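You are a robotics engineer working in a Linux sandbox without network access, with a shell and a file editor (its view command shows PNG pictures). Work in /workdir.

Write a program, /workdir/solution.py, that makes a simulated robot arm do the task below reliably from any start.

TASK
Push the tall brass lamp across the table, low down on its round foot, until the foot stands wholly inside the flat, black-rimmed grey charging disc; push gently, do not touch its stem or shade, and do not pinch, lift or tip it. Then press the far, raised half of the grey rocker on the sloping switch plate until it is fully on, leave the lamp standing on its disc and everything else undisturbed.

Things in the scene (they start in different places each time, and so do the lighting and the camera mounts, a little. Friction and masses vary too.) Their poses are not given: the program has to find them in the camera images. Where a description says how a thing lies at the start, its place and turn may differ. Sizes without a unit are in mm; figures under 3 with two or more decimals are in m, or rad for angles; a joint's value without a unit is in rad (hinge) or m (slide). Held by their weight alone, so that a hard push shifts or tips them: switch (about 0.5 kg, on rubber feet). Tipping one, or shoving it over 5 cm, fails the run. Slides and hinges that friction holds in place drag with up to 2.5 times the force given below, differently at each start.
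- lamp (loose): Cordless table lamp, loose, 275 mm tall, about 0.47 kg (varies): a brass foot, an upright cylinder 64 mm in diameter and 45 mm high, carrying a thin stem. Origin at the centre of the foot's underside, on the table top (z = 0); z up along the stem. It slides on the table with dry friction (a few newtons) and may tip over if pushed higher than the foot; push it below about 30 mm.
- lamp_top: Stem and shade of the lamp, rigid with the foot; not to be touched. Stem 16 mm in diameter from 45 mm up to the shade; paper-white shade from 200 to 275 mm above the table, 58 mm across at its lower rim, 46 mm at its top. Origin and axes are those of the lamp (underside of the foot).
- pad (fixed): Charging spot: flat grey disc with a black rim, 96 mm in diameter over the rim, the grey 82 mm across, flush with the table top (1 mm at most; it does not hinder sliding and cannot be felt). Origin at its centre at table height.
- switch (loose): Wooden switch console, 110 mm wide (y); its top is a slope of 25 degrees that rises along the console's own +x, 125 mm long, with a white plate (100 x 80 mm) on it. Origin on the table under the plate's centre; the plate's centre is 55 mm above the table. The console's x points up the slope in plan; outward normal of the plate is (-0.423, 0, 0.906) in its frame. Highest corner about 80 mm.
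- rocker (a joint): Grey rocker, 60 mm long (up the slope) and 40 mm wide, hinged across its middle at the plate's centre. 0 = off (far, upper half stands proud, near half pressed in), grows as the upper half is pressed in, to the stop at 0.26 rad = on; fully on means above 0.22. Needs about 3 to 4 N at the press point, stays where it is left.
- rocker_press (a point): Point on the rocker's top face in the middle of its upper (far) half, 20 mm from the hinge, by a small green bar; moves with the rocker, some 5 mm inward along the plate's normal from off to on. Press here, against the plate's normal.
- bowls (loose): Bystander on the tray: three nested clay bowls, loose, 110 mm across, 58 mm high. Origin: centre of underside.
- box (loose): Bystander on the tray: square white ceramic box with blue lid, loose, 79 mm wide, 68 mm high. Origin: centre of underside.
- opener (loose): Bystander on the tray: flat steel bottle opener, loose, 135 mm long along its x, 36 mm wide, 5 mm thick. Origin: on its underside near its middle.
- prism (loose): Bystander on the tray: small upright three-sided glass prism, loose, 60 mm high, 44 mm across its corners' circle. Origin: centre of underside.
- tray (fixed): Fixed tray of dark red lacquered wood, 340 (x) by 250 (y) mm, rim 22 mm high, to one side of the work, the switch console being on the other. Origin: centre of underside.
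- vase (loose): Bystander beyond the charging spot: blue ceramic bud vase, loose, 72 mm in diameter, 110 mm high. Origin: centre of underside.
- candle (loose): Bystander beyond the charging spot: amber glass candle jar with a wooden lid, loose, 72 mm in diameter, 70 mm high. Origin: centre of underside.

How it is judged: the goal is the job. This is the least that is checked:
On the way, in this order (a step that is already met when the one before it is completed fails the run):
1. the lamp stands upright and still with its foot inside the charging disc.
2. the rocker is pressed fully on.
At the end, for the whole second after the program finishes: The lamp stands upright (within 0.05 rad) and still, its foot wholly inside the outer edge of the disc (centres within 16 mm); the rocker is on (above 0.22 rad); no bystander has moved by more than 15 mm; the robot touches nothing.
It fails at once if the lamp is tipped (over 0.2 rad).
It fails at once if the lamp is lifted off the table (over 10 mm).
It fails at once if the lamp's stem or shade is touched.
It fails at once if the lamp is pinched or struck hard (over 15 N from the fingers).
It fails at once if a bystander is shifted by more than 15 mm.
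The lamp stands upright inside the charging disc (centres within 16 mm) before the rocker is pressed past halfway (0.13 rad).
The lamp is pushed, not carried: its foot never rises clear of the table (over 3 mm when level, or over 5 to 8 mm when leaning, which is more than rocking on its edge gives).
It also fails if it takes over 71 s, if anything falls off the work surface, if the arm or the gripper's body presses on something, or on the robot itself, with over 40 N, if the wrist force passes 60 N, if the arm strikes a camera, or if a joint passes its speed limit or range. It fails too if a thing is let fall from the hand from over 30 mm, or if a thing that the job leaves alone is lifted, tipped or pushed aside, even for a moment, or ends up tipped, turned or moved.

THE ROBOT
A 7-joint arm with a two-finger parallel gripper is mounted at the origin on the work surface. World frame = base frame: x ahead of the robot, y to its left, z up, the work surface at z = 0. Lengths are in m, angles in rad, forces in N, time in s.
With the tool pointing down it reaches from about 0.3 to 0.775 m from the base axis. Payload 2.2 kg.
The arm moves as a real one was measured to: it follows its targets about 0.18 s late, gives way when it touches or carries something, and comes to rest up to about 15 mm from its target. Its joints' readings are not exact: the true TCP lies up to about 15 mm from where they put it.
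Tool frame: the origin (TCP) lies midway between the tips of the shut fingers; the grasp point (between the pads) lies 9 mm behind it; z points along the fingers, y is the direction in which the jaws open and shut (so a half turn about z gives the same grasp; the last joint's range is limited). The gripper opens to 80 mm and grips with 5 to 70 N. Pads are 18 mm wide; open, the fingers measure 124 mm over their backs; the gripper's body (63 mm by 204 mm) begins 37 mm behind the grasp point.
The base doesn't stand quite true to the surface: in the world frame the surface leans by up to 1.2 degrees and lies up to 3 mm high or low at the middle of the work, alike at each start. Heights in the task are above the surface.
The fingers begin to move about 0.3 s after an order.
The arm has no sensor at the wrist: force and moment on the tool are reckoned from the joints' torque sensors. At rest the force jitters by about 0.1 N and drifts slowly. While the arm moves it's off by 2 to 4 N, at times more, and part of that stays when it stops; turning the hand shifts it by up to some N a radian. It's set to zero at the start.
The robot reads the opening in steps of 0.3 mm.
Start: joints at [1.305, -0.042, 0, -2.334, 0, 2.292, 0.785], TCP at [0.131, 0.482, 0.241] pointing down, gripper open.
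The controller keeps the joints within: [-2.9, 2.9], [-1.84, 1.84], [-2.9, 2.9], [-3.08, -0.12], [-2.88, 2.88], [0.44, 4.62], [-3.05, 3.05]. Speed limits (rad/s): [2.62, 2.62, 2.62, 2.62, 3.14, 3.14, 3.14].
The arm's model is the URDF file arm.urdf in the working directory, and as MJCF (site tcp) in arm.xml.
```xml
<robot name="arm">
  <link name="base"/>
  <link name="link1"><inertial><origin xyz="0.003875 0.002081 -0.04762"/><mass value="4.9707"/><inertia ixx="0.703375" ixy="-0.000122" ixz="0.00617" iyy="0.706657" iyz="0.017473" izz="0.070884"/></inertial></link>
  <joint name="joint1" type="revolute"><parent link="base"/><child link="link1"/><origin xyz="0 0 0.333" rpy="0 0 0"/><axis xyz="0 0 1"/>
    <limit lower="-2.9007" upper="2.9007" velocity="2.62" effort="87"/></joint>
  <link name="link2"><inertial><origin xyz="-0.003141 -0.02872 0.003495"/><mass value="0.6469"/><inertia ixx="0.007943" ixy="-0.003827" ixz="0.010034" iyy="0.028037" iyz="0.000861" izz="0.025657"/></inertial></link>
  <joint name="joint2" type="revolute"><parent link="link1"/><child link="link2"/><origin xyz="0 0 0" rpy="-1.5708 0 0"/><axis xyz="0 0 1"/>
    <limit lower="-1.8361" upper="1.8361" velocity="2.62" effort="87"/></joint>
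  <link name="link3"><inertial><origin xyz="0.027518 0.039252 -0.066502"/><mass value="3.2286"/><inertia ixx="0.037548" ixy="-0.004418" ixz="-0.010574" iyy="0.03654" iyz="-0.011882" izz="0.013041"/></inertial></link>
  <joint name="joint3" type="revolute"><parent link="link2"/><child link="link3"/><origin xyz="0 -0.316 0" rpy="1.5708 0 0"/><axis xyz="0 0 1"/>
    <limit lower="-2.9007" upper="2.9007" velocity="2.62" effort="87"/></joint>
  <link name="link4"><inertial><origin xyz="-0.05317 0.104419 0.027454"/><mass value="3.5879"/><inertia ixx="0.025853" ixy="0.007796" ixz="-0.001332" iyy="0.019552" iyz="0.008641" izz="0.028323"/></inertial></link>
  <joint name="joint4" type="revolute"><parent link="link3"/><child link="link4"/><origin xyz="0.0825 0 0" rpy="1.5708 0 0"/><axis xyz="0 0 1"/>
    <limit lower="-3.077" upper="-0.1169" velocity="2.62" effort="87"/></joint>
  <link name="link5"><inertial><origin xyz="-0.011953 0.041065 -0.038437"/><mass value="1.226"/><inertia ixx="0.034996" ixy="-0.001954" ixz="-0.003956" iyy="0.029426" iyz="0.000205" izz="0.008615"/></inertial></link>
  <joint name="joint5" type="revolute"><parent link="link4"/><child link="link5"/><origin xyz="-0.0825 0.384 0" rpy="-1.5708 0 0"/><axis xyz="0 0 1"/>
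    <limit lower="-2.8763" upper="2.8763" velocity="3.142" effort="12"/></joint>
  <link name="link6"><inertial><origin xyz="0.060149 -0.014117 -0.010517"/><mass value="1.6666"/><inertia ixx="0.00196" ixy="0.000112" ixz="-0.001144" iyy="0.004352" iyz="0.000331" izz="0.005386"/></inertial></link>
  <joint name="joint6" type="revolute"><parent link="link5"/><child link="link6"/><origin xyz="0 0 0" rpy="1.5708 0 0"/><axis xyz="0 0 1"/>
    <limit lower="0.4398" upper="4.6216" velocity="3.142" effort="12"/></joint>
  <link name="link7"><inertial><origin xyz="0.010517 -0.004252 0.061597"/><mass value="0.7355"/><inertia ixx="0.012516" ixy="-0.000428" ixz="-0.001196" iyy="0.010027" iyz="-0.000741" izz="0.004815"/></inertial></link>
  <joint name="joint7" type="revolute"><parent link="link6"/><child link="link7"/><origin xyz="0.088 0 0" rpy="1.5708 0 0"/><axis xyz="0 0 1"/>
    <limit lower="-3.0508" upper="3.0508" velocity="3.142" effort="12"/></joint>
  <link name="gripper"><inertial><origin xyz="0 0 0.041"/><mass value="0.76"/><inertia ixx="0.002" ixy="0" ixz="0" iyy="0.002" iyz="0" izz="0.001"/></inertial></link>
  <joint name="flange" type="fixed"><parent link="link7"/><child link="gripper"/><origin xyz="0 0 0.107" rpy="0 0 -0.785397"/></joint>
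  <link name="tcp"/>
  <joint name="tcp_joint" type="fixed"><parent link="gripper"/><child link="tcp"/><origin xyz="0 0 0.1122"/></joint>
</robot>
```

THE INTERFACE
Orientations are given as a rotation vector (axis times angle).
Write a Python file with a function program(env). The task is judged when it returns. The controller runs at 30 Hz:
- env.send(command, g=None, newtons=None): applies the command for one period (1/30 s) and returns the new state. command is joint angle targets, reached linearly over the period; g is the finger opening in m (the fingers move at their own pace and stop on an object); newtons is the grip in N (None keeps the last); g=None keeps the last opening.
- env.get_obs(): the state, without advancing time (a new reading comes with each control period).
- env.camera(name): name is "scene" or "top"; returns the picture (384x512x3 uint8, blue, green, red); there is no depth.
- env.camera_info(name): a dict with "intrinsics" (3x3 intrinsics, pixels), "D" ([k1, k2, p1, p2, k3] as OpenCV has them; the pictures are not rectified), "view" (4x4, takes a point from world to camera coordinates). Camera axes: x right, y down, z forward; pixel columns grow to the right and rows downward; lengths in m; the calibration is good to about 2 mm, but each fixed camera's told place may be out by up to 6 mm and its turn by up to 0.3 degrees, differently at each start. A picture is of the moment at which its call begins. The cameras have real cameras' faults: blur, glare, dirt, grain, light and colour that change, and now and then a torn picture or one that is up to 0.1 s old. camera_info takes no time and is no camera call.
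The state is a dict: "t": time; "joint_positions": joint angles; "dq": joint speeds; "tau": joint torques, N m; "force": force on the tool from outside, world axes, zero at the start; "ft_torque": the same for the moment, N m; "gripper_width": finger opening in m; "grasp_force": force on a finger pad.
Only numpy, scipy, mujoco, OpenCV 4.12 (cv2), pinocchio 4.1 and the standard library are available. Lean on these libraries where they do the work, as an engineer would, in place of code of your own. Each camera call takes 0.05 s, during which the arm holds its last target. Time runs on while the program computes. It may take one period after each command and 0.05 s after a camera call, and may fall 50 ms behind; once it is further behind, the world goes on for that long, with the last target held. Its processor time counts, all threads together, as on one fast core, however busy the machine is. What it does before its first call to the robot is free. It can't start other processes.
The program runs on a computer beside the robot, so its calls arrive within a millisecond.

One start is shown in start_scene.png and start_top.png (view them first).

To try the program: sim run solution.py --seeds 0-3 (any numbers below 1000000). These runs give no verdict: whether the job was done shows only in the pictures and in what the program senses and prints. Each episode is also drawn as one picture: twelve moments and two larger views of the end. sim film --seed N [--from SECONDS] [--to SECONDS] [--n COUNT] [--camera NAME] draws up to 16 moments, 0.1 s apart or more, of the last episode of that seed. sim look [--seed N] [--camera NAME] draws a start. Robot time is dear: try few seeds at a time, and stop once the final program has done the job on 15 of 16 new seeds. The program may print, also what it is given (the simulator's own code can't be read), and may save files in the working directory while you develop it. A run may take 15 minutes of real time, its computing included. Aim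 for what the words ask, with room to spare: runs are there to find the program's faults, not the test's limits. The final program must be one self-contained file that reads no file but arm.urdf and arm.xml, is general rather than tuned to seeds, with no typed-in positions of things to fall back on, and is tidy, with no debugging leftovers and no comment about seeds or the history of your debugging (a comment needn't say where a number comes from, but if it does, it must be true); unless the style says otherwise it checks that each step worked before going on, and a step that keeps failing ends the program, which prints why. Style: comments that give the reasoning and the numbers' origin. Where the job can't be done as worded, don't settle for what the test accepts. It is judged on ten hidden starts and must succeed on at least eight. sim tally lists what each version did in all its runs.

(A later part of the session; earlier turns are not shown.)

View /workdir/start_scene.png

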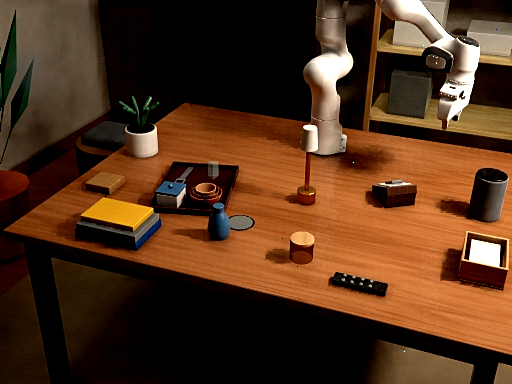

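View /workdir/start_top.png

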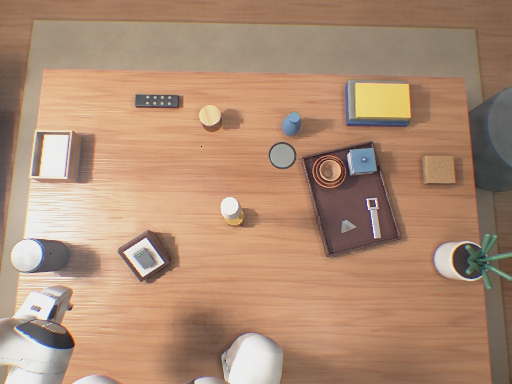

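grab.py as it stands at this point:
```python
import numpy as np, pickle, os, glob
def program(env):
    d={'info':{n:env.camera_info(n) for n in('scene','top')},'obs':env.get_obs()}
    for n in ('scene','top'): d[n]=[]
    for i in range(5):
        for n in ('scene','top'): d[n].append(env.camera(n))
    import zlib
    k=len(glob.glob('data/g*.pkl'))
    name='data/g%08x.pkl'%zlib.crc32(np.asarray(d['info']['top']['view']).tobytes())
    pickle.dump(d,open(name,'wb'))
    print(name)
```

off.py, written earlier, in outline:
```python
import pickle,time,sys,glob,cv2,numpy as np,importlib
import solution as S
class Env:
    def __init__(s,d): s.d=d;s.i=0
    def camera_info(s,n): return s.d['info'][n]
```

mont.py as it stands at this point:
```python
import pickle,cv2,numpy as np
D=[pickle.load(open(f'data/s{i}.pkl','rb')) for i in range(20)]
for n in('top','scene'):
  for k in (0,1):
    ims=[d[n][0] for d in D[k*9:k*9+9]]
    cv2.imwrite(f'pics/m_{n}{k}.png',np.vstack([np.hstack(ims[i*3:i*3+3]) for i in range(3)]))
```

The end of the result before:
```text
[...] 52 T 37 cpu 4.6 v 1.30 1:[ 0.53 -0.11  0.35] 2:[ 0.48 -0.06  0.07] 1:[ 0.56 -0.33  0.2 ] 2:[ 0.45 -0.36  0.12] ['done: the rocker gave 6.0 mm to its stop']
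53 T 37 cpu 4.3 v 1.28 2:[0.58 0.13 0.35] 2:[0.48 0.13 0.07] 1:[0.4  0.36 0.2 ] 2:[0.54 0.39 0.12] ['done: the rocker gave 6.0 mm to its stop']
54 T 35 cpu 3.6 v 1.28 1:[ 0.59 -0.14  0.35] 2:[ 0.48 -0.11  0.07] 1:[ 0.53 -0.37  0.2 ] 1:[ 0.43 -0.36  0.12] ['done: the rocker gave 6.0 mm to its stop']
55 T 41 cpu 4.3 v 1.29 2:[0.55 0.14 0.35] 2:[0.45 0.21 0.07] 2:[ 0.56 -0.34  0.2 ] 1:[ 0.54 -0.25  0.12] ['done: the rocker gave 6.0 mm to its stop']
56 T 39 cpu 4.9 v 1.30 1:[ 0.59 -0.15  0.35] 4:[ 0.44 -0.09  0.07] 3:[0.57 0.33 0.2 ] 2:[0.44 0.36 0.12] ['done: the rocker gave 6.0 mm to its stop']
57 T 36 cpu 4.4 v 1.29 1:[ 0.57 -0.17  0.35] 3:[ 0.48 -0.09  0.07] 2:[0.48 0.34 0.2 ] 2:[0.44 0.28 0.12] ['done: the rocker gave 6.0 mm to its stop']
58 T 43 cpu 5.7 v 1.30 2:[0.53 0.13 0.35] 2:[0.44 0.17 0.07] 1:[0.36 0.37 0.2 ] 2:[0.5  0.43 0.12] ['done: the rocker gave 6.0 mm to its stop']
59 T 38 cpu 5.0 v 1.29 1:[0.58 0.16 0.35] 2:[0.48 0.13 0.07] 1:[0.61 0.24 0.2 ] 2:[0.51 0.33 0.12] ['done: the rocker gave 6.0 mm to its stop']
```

```bash
cd /workdir; export OMP_NUM_THREADS=1; python3 off.py 20 40; cp pics/z.png pics/z1.png; python3 off.py 40 60
```

View /workdir/pics/z1.png

View /workdir/pics/z.png

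```text
20 [0.46 0.02] d 0.070 course -11 skew 0 tilt 30 (1.14, '') | [0.52 0.01] d 0.153 course -40 skew -24 tilt 30 (1.14, '') |  sw [0.42 0.45 0.2 ] t 2.0 1.1
21 [ 0.53 -0.  ] d 0.166 course 38 skew 0 tilt 30 (1.14, '') |  sw [ 0.56  0.38 -0.5 ] t 2.1 0.0
22 [0.53 0.07] d 0.070 course -6 skew 24 tilt 30 (1.14, '') | [0.6  0.06] d 0.058 course 38 skew 12 tilt 30 (0.97, '') |  sw [ 0.5  -0.42  0.06] t 2.1 1.7
23 [0.57 0.07] d 0.079 course -5 skew 0 tilt 30 (1.11, '') |  sw [ 0.6  -0.36  0.26] t 2.3 0.1
24 [ 0.47 -0.08] d 0.198 course 30 skew 0 tilt 30 (1.14, '') |  sw [ 0.4  -0.42  0.05] t 2.1 0.1
25 [0.43 0.01] d 0.194 course -21 skew 0 tilt 30 (1.14, '') |  sw [ 0.56  0.32 -0.11] t 2.1 0.0
26 [ 0.43 -0.09] d 0.244 course 25 skew 0 tilt 30 (1.14, '') |  sw [ 0.58 -0.39  0.04] t 2.2 0.1
27 [0.46 0.04] d 0.215 course 5 skew 12 tilt 30 (1.12, '') |  sw [ 0.5  -0.39 -0.21] t 2.1 0.1
28 no room for the hand behind the lamp
29 [0.55 0.01] d 0.134 course -53 skew 0 tilt 30 (1.14, '') |  sw [ 0.42 -0.33  0.16] t 2.1 0.0
30 [ 0.42 -0.09] d 0.040 course 55 skew 0 tilt 30 (1.14, '') | [ 0.44 -0.06] d 0.250 course 32 skew 24 tilt 30 (0.95, '') |  sw [ 0.43 -0.41 -0.37] t 2.1 0.7
31 [ 0.62 -0.17] d 0.084 course 63 skew -24 tilt 30 (1.08, '') |  sw [ 0.38 -0.31 -0.26] t 1.9 0.2
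32 [ 0.57 -0.03] d 0.162 course 58 skew 0 tilt 30 (-1.02, '') |  sw [0.43 0.32 0.03] t 2.1 0.1
33 [0.49 0.04] d 0.174 course -25 skew 0 tilt 30 (1.14, '') |  sw [ 0.43  0.38 -0.1 ] t 2.1 0.0
34 [0.41 0.07] d 0.229 course -4 skew 0 tilt 30 (1.14, '') |  sw [0.37 0.4  0.43] t 2.1 0.1
35 [ 0.49 -0.1 ] d 0.134 course -1 skew 0 tilt 30 (1.14, '') |  sw [ 0.42 -0.41  0.04] t 2.1 0.0
36 [ 0.57 -0.01] d 0.086 course 5 skew 0 tilt 30 (1.14, '') |  sw [ 0.54  0.37 -0.11] t 2.0 0.0
37 [0.61 0.04] d 0.056 course -60 skew 0 tilt 30 (1.14, '') |  sw [ 0.38 -0.3   0.03] t 2.1 0.0
38 no room for the hand behind the lamp
39 [0.54 0.11] d 0.119 course -25 skew 0 tilt 30 (1.14, '') |  sw [ 0.45 -0.31  0.05] t 1.9 0.0
40 [ 0.45 -0.02] d 0.217 course 27 skew 0 tilt 30 (1.14, '') |  sw [ 0.35 -0.35 -0.33] t 2.2 0.0
41 [0.59 0.06] d 0.108 course -53 skew 0 tilt 30 (1.14, '') |  sw [ 0.64 -0.24  0.47] t 2.3 0.1
42 [ 0.58 -0.04] d 0.040 course 49 skew -24 tilt 30 (1.07, '') | [ 0.6  -0.01] d 0.104 course 76 skew -24 tilt 27 (0.62, '') |  sw [ 0.54 -0.26  0.23] t 2.3 0.8
43 no room for the hand behind the lamp
44 [0.48 0.02] d 0.159 course 21 skew 0 tilt 30 (1.14, '') |  sw [ 0.61 -0.36  0.37] t 2.1 0.0
45 [ 0.43 -0.12] d 0.281 course 37 skew 0 tilt 30 (0.92, '') |  sw [ 0.54  0.31 -0.05] t 2.0 0.1
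46 [0.5  0.04] d 0.210 course -37 skew 0 tilt 30 (1.14, '') |  sw [ 0.44 -0.33  0.02] t 2.2 0.1
47 [ 0.44 -0.07] d 0.235 course 9 skew 0 tilt 30 (1.14, '') |  sw [ 0.61  0.28 -0.18] t 1.9 0.0
48 [0.46 0.04] d 0.203 course 9 skew 0 tilt 30 (1.14, '') |  sw [ 0.53  0.26 -0.2 ] t 2.1 0.1
49 [ 0.58 -0.01] d 0.120 course -51 skew 0 tilt 30 (1.14, '') |  sw [ 0.52 -0.36  0.12] t 2.1 0.0
50 [0.6  0.01] d 0.229 course -37 skew 0 tilt 30 (1.14, '') |  sw [ 0.52 -0.28  0.4 ] t 2.0 0.0
51 [ 0.62 -0.02] d 0.048 course -44 skew 0 tilt 30 (1.14, '') |  sw [ 0.59 -0.38  0.4 ] t 1.9 0.0
52 [ 0.53 -0.02] d 0.163 course 42 skew 0 tilt 30 (1.14, '') |  sw [ 0.47 -0.36  0.06] t 2.0 0.1
53 [0.52 0.1 ] d 0.119 course -35 skew 0 tilt 30 (1.14, '') |  sw [ 0.55  0.39 -0.1 ] t 2.0 0.0
54 [ 0.53 -0.08] d 0.117 course 34 skew 0 tilt 30 (1.14, '') |  sw [ 0.44 -0.37 -0.19] t 2.1 0.0
55 [0.49 0.17] d 0.187 course -41 skew 0 tilt 30 (1.14, '') |  sw [ 0.56 -0.25 -0.09] t 2.4 0.1
56 [ 0.5  -0.09] d 0.156 course 12 skew -12 tilt 30 (1.14, '') |  sw [ 0.45  0.36 -0.3 ] t 2.0 0.1
57 [ 0.54 -0.08] d 0.105 course 8 skew 0 tilt 30 (1.14, '') |  sw [ 0.45  0.28 -0.17] t 2.1 0.0
58 [0.47 0.13] d 0.286 course -47 skew -12 tilt 27 (0.99, '') |  sw [0.51 0.43 0.03] t 1.9 0.3
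59 [0.52 0.1 ] d 0.206 course -58 skew 24 tilt 27 (0.99, '') |  sw [ 0.52  0.33 -0.12] t 1.8 0.3
```

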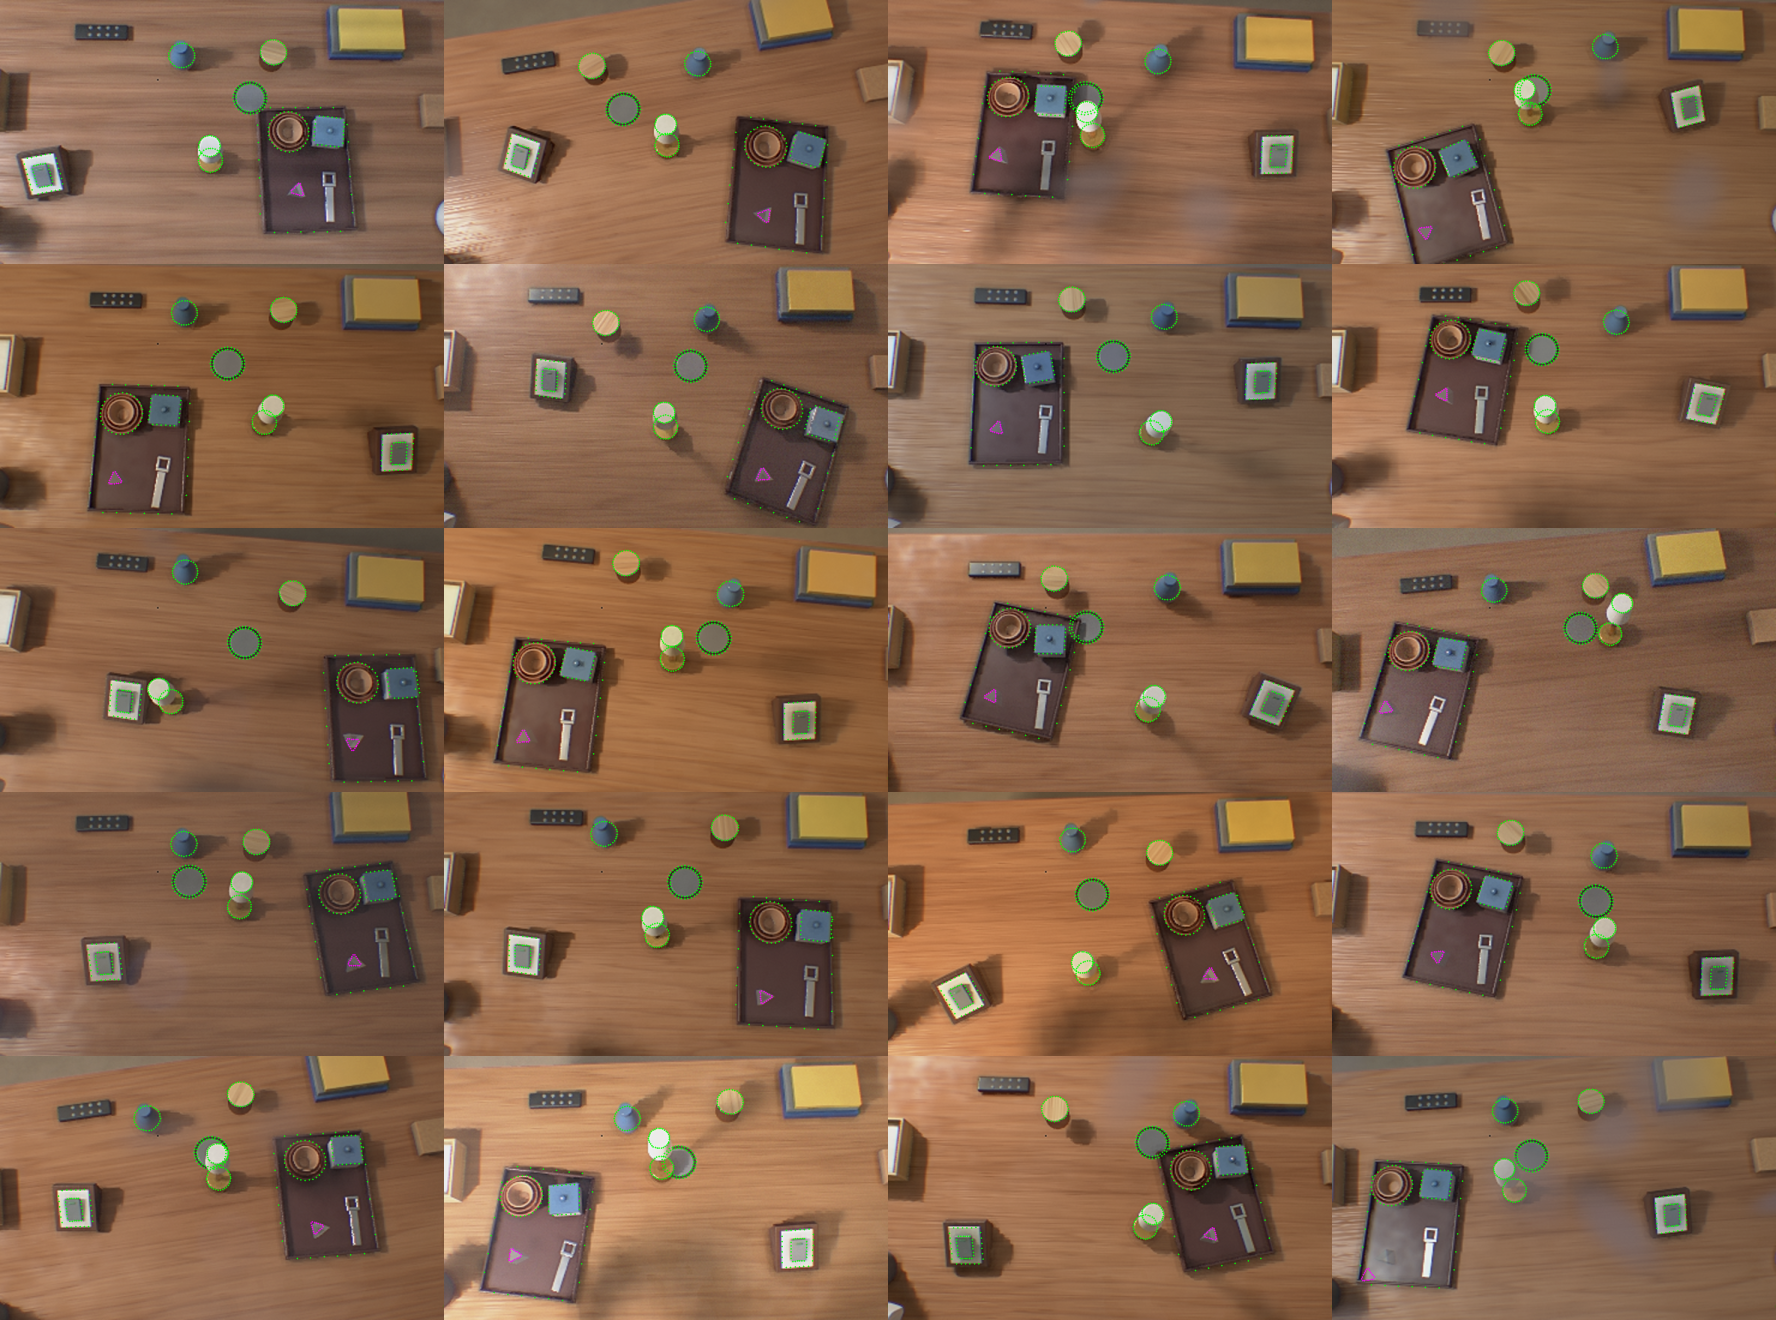

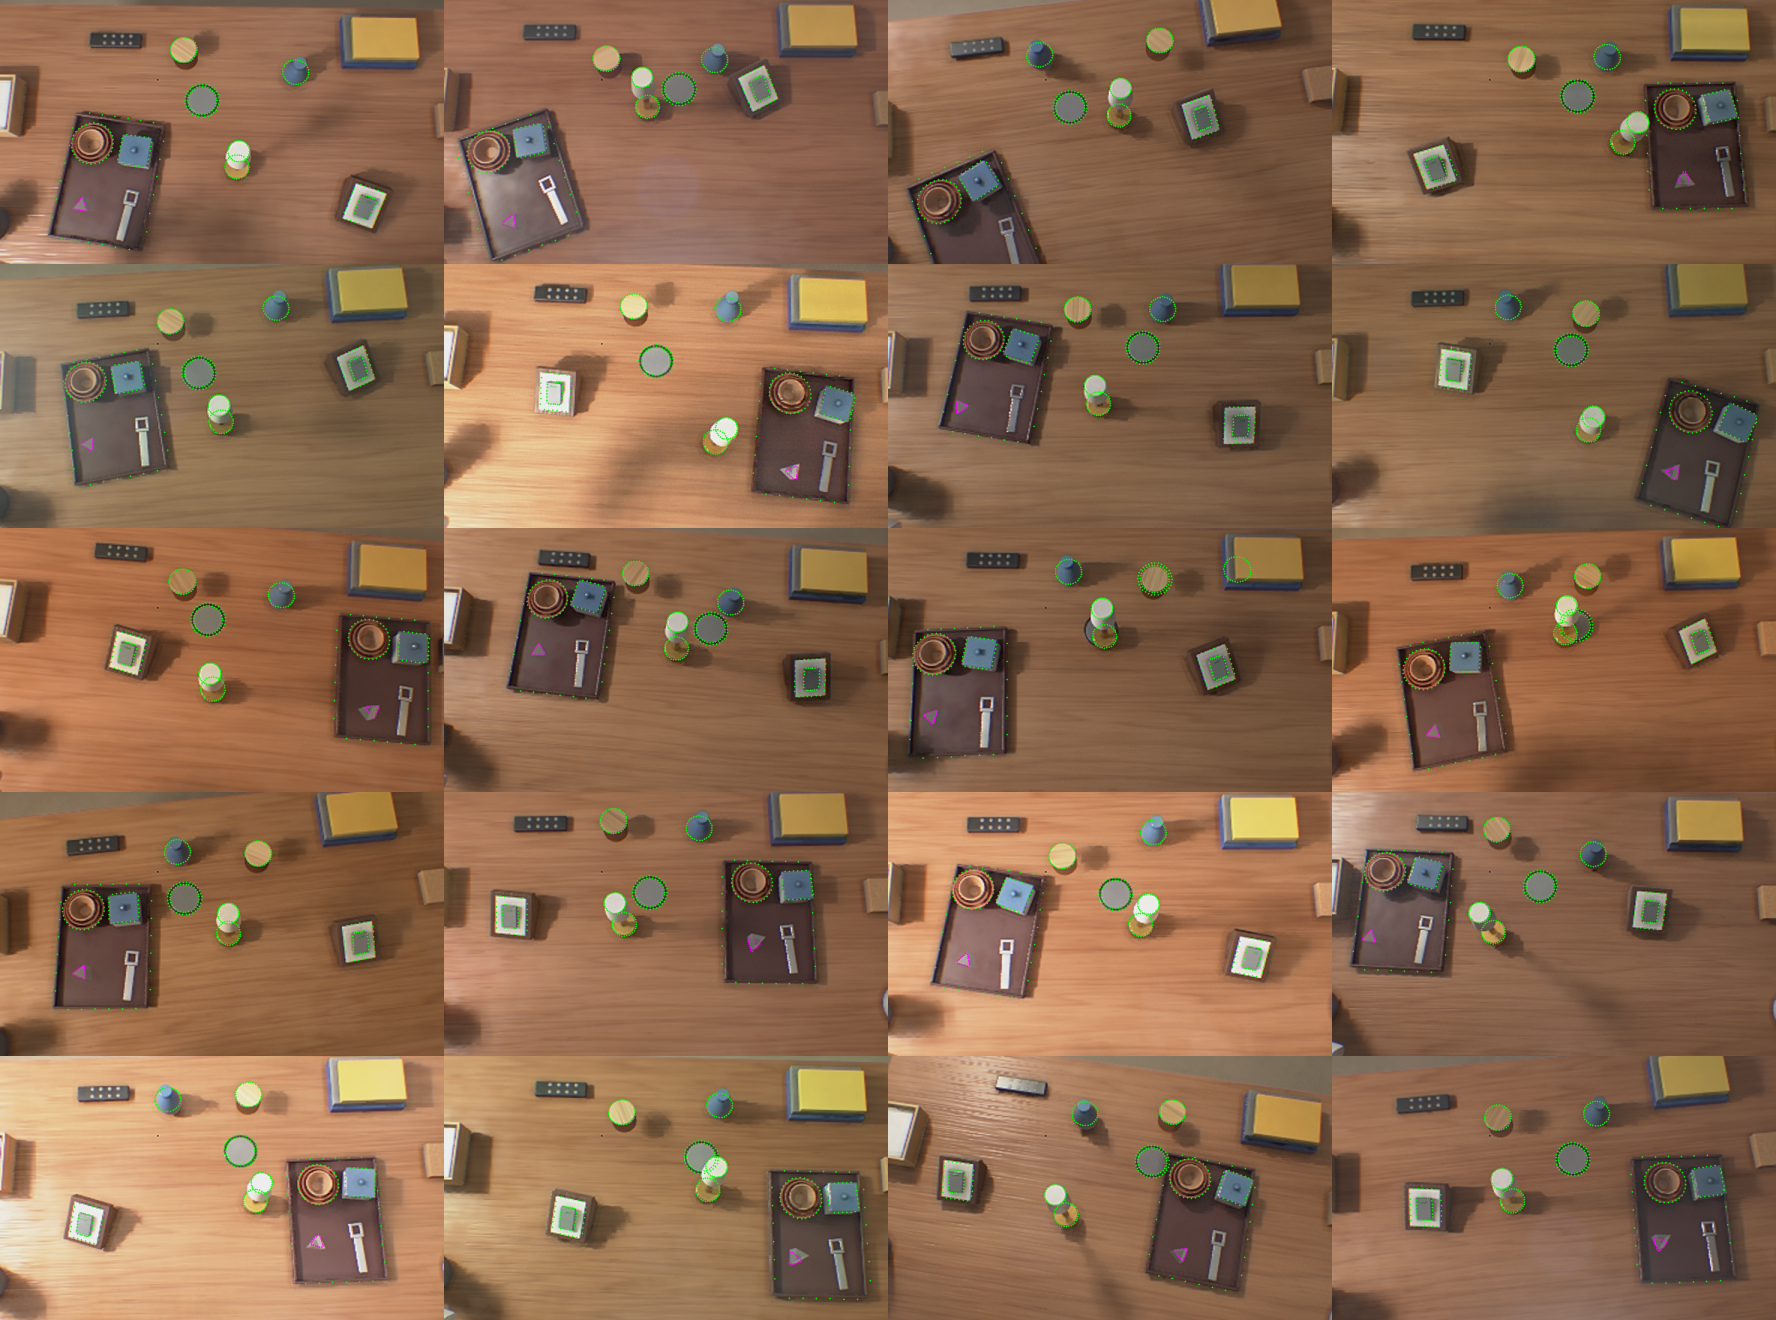

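```bash
cd /workdir; export OMP_NUM_THREADS=1; sim run grab.py --seeds 60-99 > grab.log; i=60; for f in $(grep -o 'data/.*' grab.log); do mv $f data/s$i.pkl; i=$((i+1)); done
cat > cache.py <<'E'
from off import *;from multiprocessing import Pool
def f(i):
    try: return S.survey(S.Picture(Env(pickle.load(open(f'data/s{i}.pkl','rb')))))
    except S.Failure as e: print(i,e)
if __name__=='__main__':
    R=Pool(4).map(f,range(100));pickle.dump(R,open('data/seen.pkl','wb'))
    def bd(p,t,h):
        d=p[:2]-t[:2];c,s=np.cos(t[2]),np.sin(t[2]);return np.linalg.norm((np.abs([c*d[0]+s*d[1],c*d[1]-s*d[0]])-h).clip(0))
    T=np.array([[i,bd(s['pad'],s['tray'],[.17,.125]),bd(s['lamp'],s['tray'],[.17,.125]),bd(s['lamp'],s['switch'],[.057,.055]),bd(s['pad'],s['switch'],[.057,.055]),np.linalg.norm((s['pad']-s['lamp'])[:2]),s['lamp'][0],-np.hypot(*s['switch'][:2]),s['pad'][0],-s['pad'][0],-abs(s['switch'][2]),-abs(s['lamp'][1])] for i,s in enumerate(R) if s])
    for k,n in enumerate('pad-tray lamp-tray lamp-sw pad-sw lamp-pad lampx swr padx padx swyaw lampy'.split()): print(n,['%d:%.0f'%(r[0],r[k+1]*1e3) for r in T[T[:,k+1].argsort()[:8]]])
E
python3 cache.py
cat > zz.py <<'E'
from off import *
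R=pickle.load(open('data/seen.pkl','rb'));ims=[]
for i in sorted([i for i in range(100) if R[i]],key=lambda i:np.linalg.norm((R[i]['pad']-R[i]['lamp'])[:2]))[:6]+[50,22,30,38]+[i for i in range(100) if not R[i]]:
    d=pickle.load(open(f'data/s{i}.pkl','rb'));pic=S.Picture(Env(d));p=R[i]['lamp' if i==50 else 'pad'] if R[i] else np.array([.63,0,0])
    u=pic.project(S.on_table(p));z=cv2.resize(cv2.getRectSubPix(np.median(d['top'],0).astype(np.uint8),(64,64),tuple(map(float,u))),None,fx=6,fy=6,interpolation=cv2.INTER_CUBIC)
    if R[i]:
      for v in pic.project(S.place(S.circle(.048,0)[0],R[i]['pad'][None]))[0]: cv2.circle(z,tuple(((v-u+32)*6).astype(int)),1,(0,255,0),-1)
    cv2.putText(z,str(i),(5,20),0,.7,(255,255,255),2);ims.append(z)
ims+=[ims[0]*0]*(-len(ims)%4)
cv2.imwrite('pics/z.png',np.vstack([np.hstack(ims[i:i+4]) for i in range(0,len(ims),4)]))
E
python3 zz.py
```

View /workdir/pics/z.png

```text
pad-tray ['30:13', '22:29', '38:33', '20:39', '58:42', '27:71', '52:89', '14:99']
lamp-tray ['22:58', '76:60', '4:63', '62:65', '43:68', '95:70', '38:75', '92:78']
lamp-sw ['28:63', '83:82', '81:113', '91:117', '42:151', '72:154', '59:168', '7:179']
pad-sw ['67:94', '41:137', '71:144', '63:154', '48:155', '76:170', '92:181', '72:186']
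lamp-pad ['51:48', '63:54', '37:56', '9:71', '94:72', '11:77', '23:79', '90:81']
lampx ['92:392', '87:396', '75:406', '73:406', '34:413', '30:418', '93:420', '13:422']
swr ['16:-704', '44:-703', '7:-701', '23:-699', '51:-698', '26:-696', '61:-695', '76:-694']
padx ['25:614', '92:617', '11:620', '28:620', '79:621', '5:621', '53:622', '63:623']
padx ['50:-780', '68:-678', '47:-674', '27:-671', '65:-670', '38:-670', '60:-669', '64:-668']
swyaw ['90:-608', '67:-606', '21:-496', '72:-485', '41:-467', '70:-442', '34:-435', '98:-418']
lampy ['76:-194', '91:-181', '55:-175', '43:-171', '95:-168', '31:-166', '87:-160', '92:-158']
```

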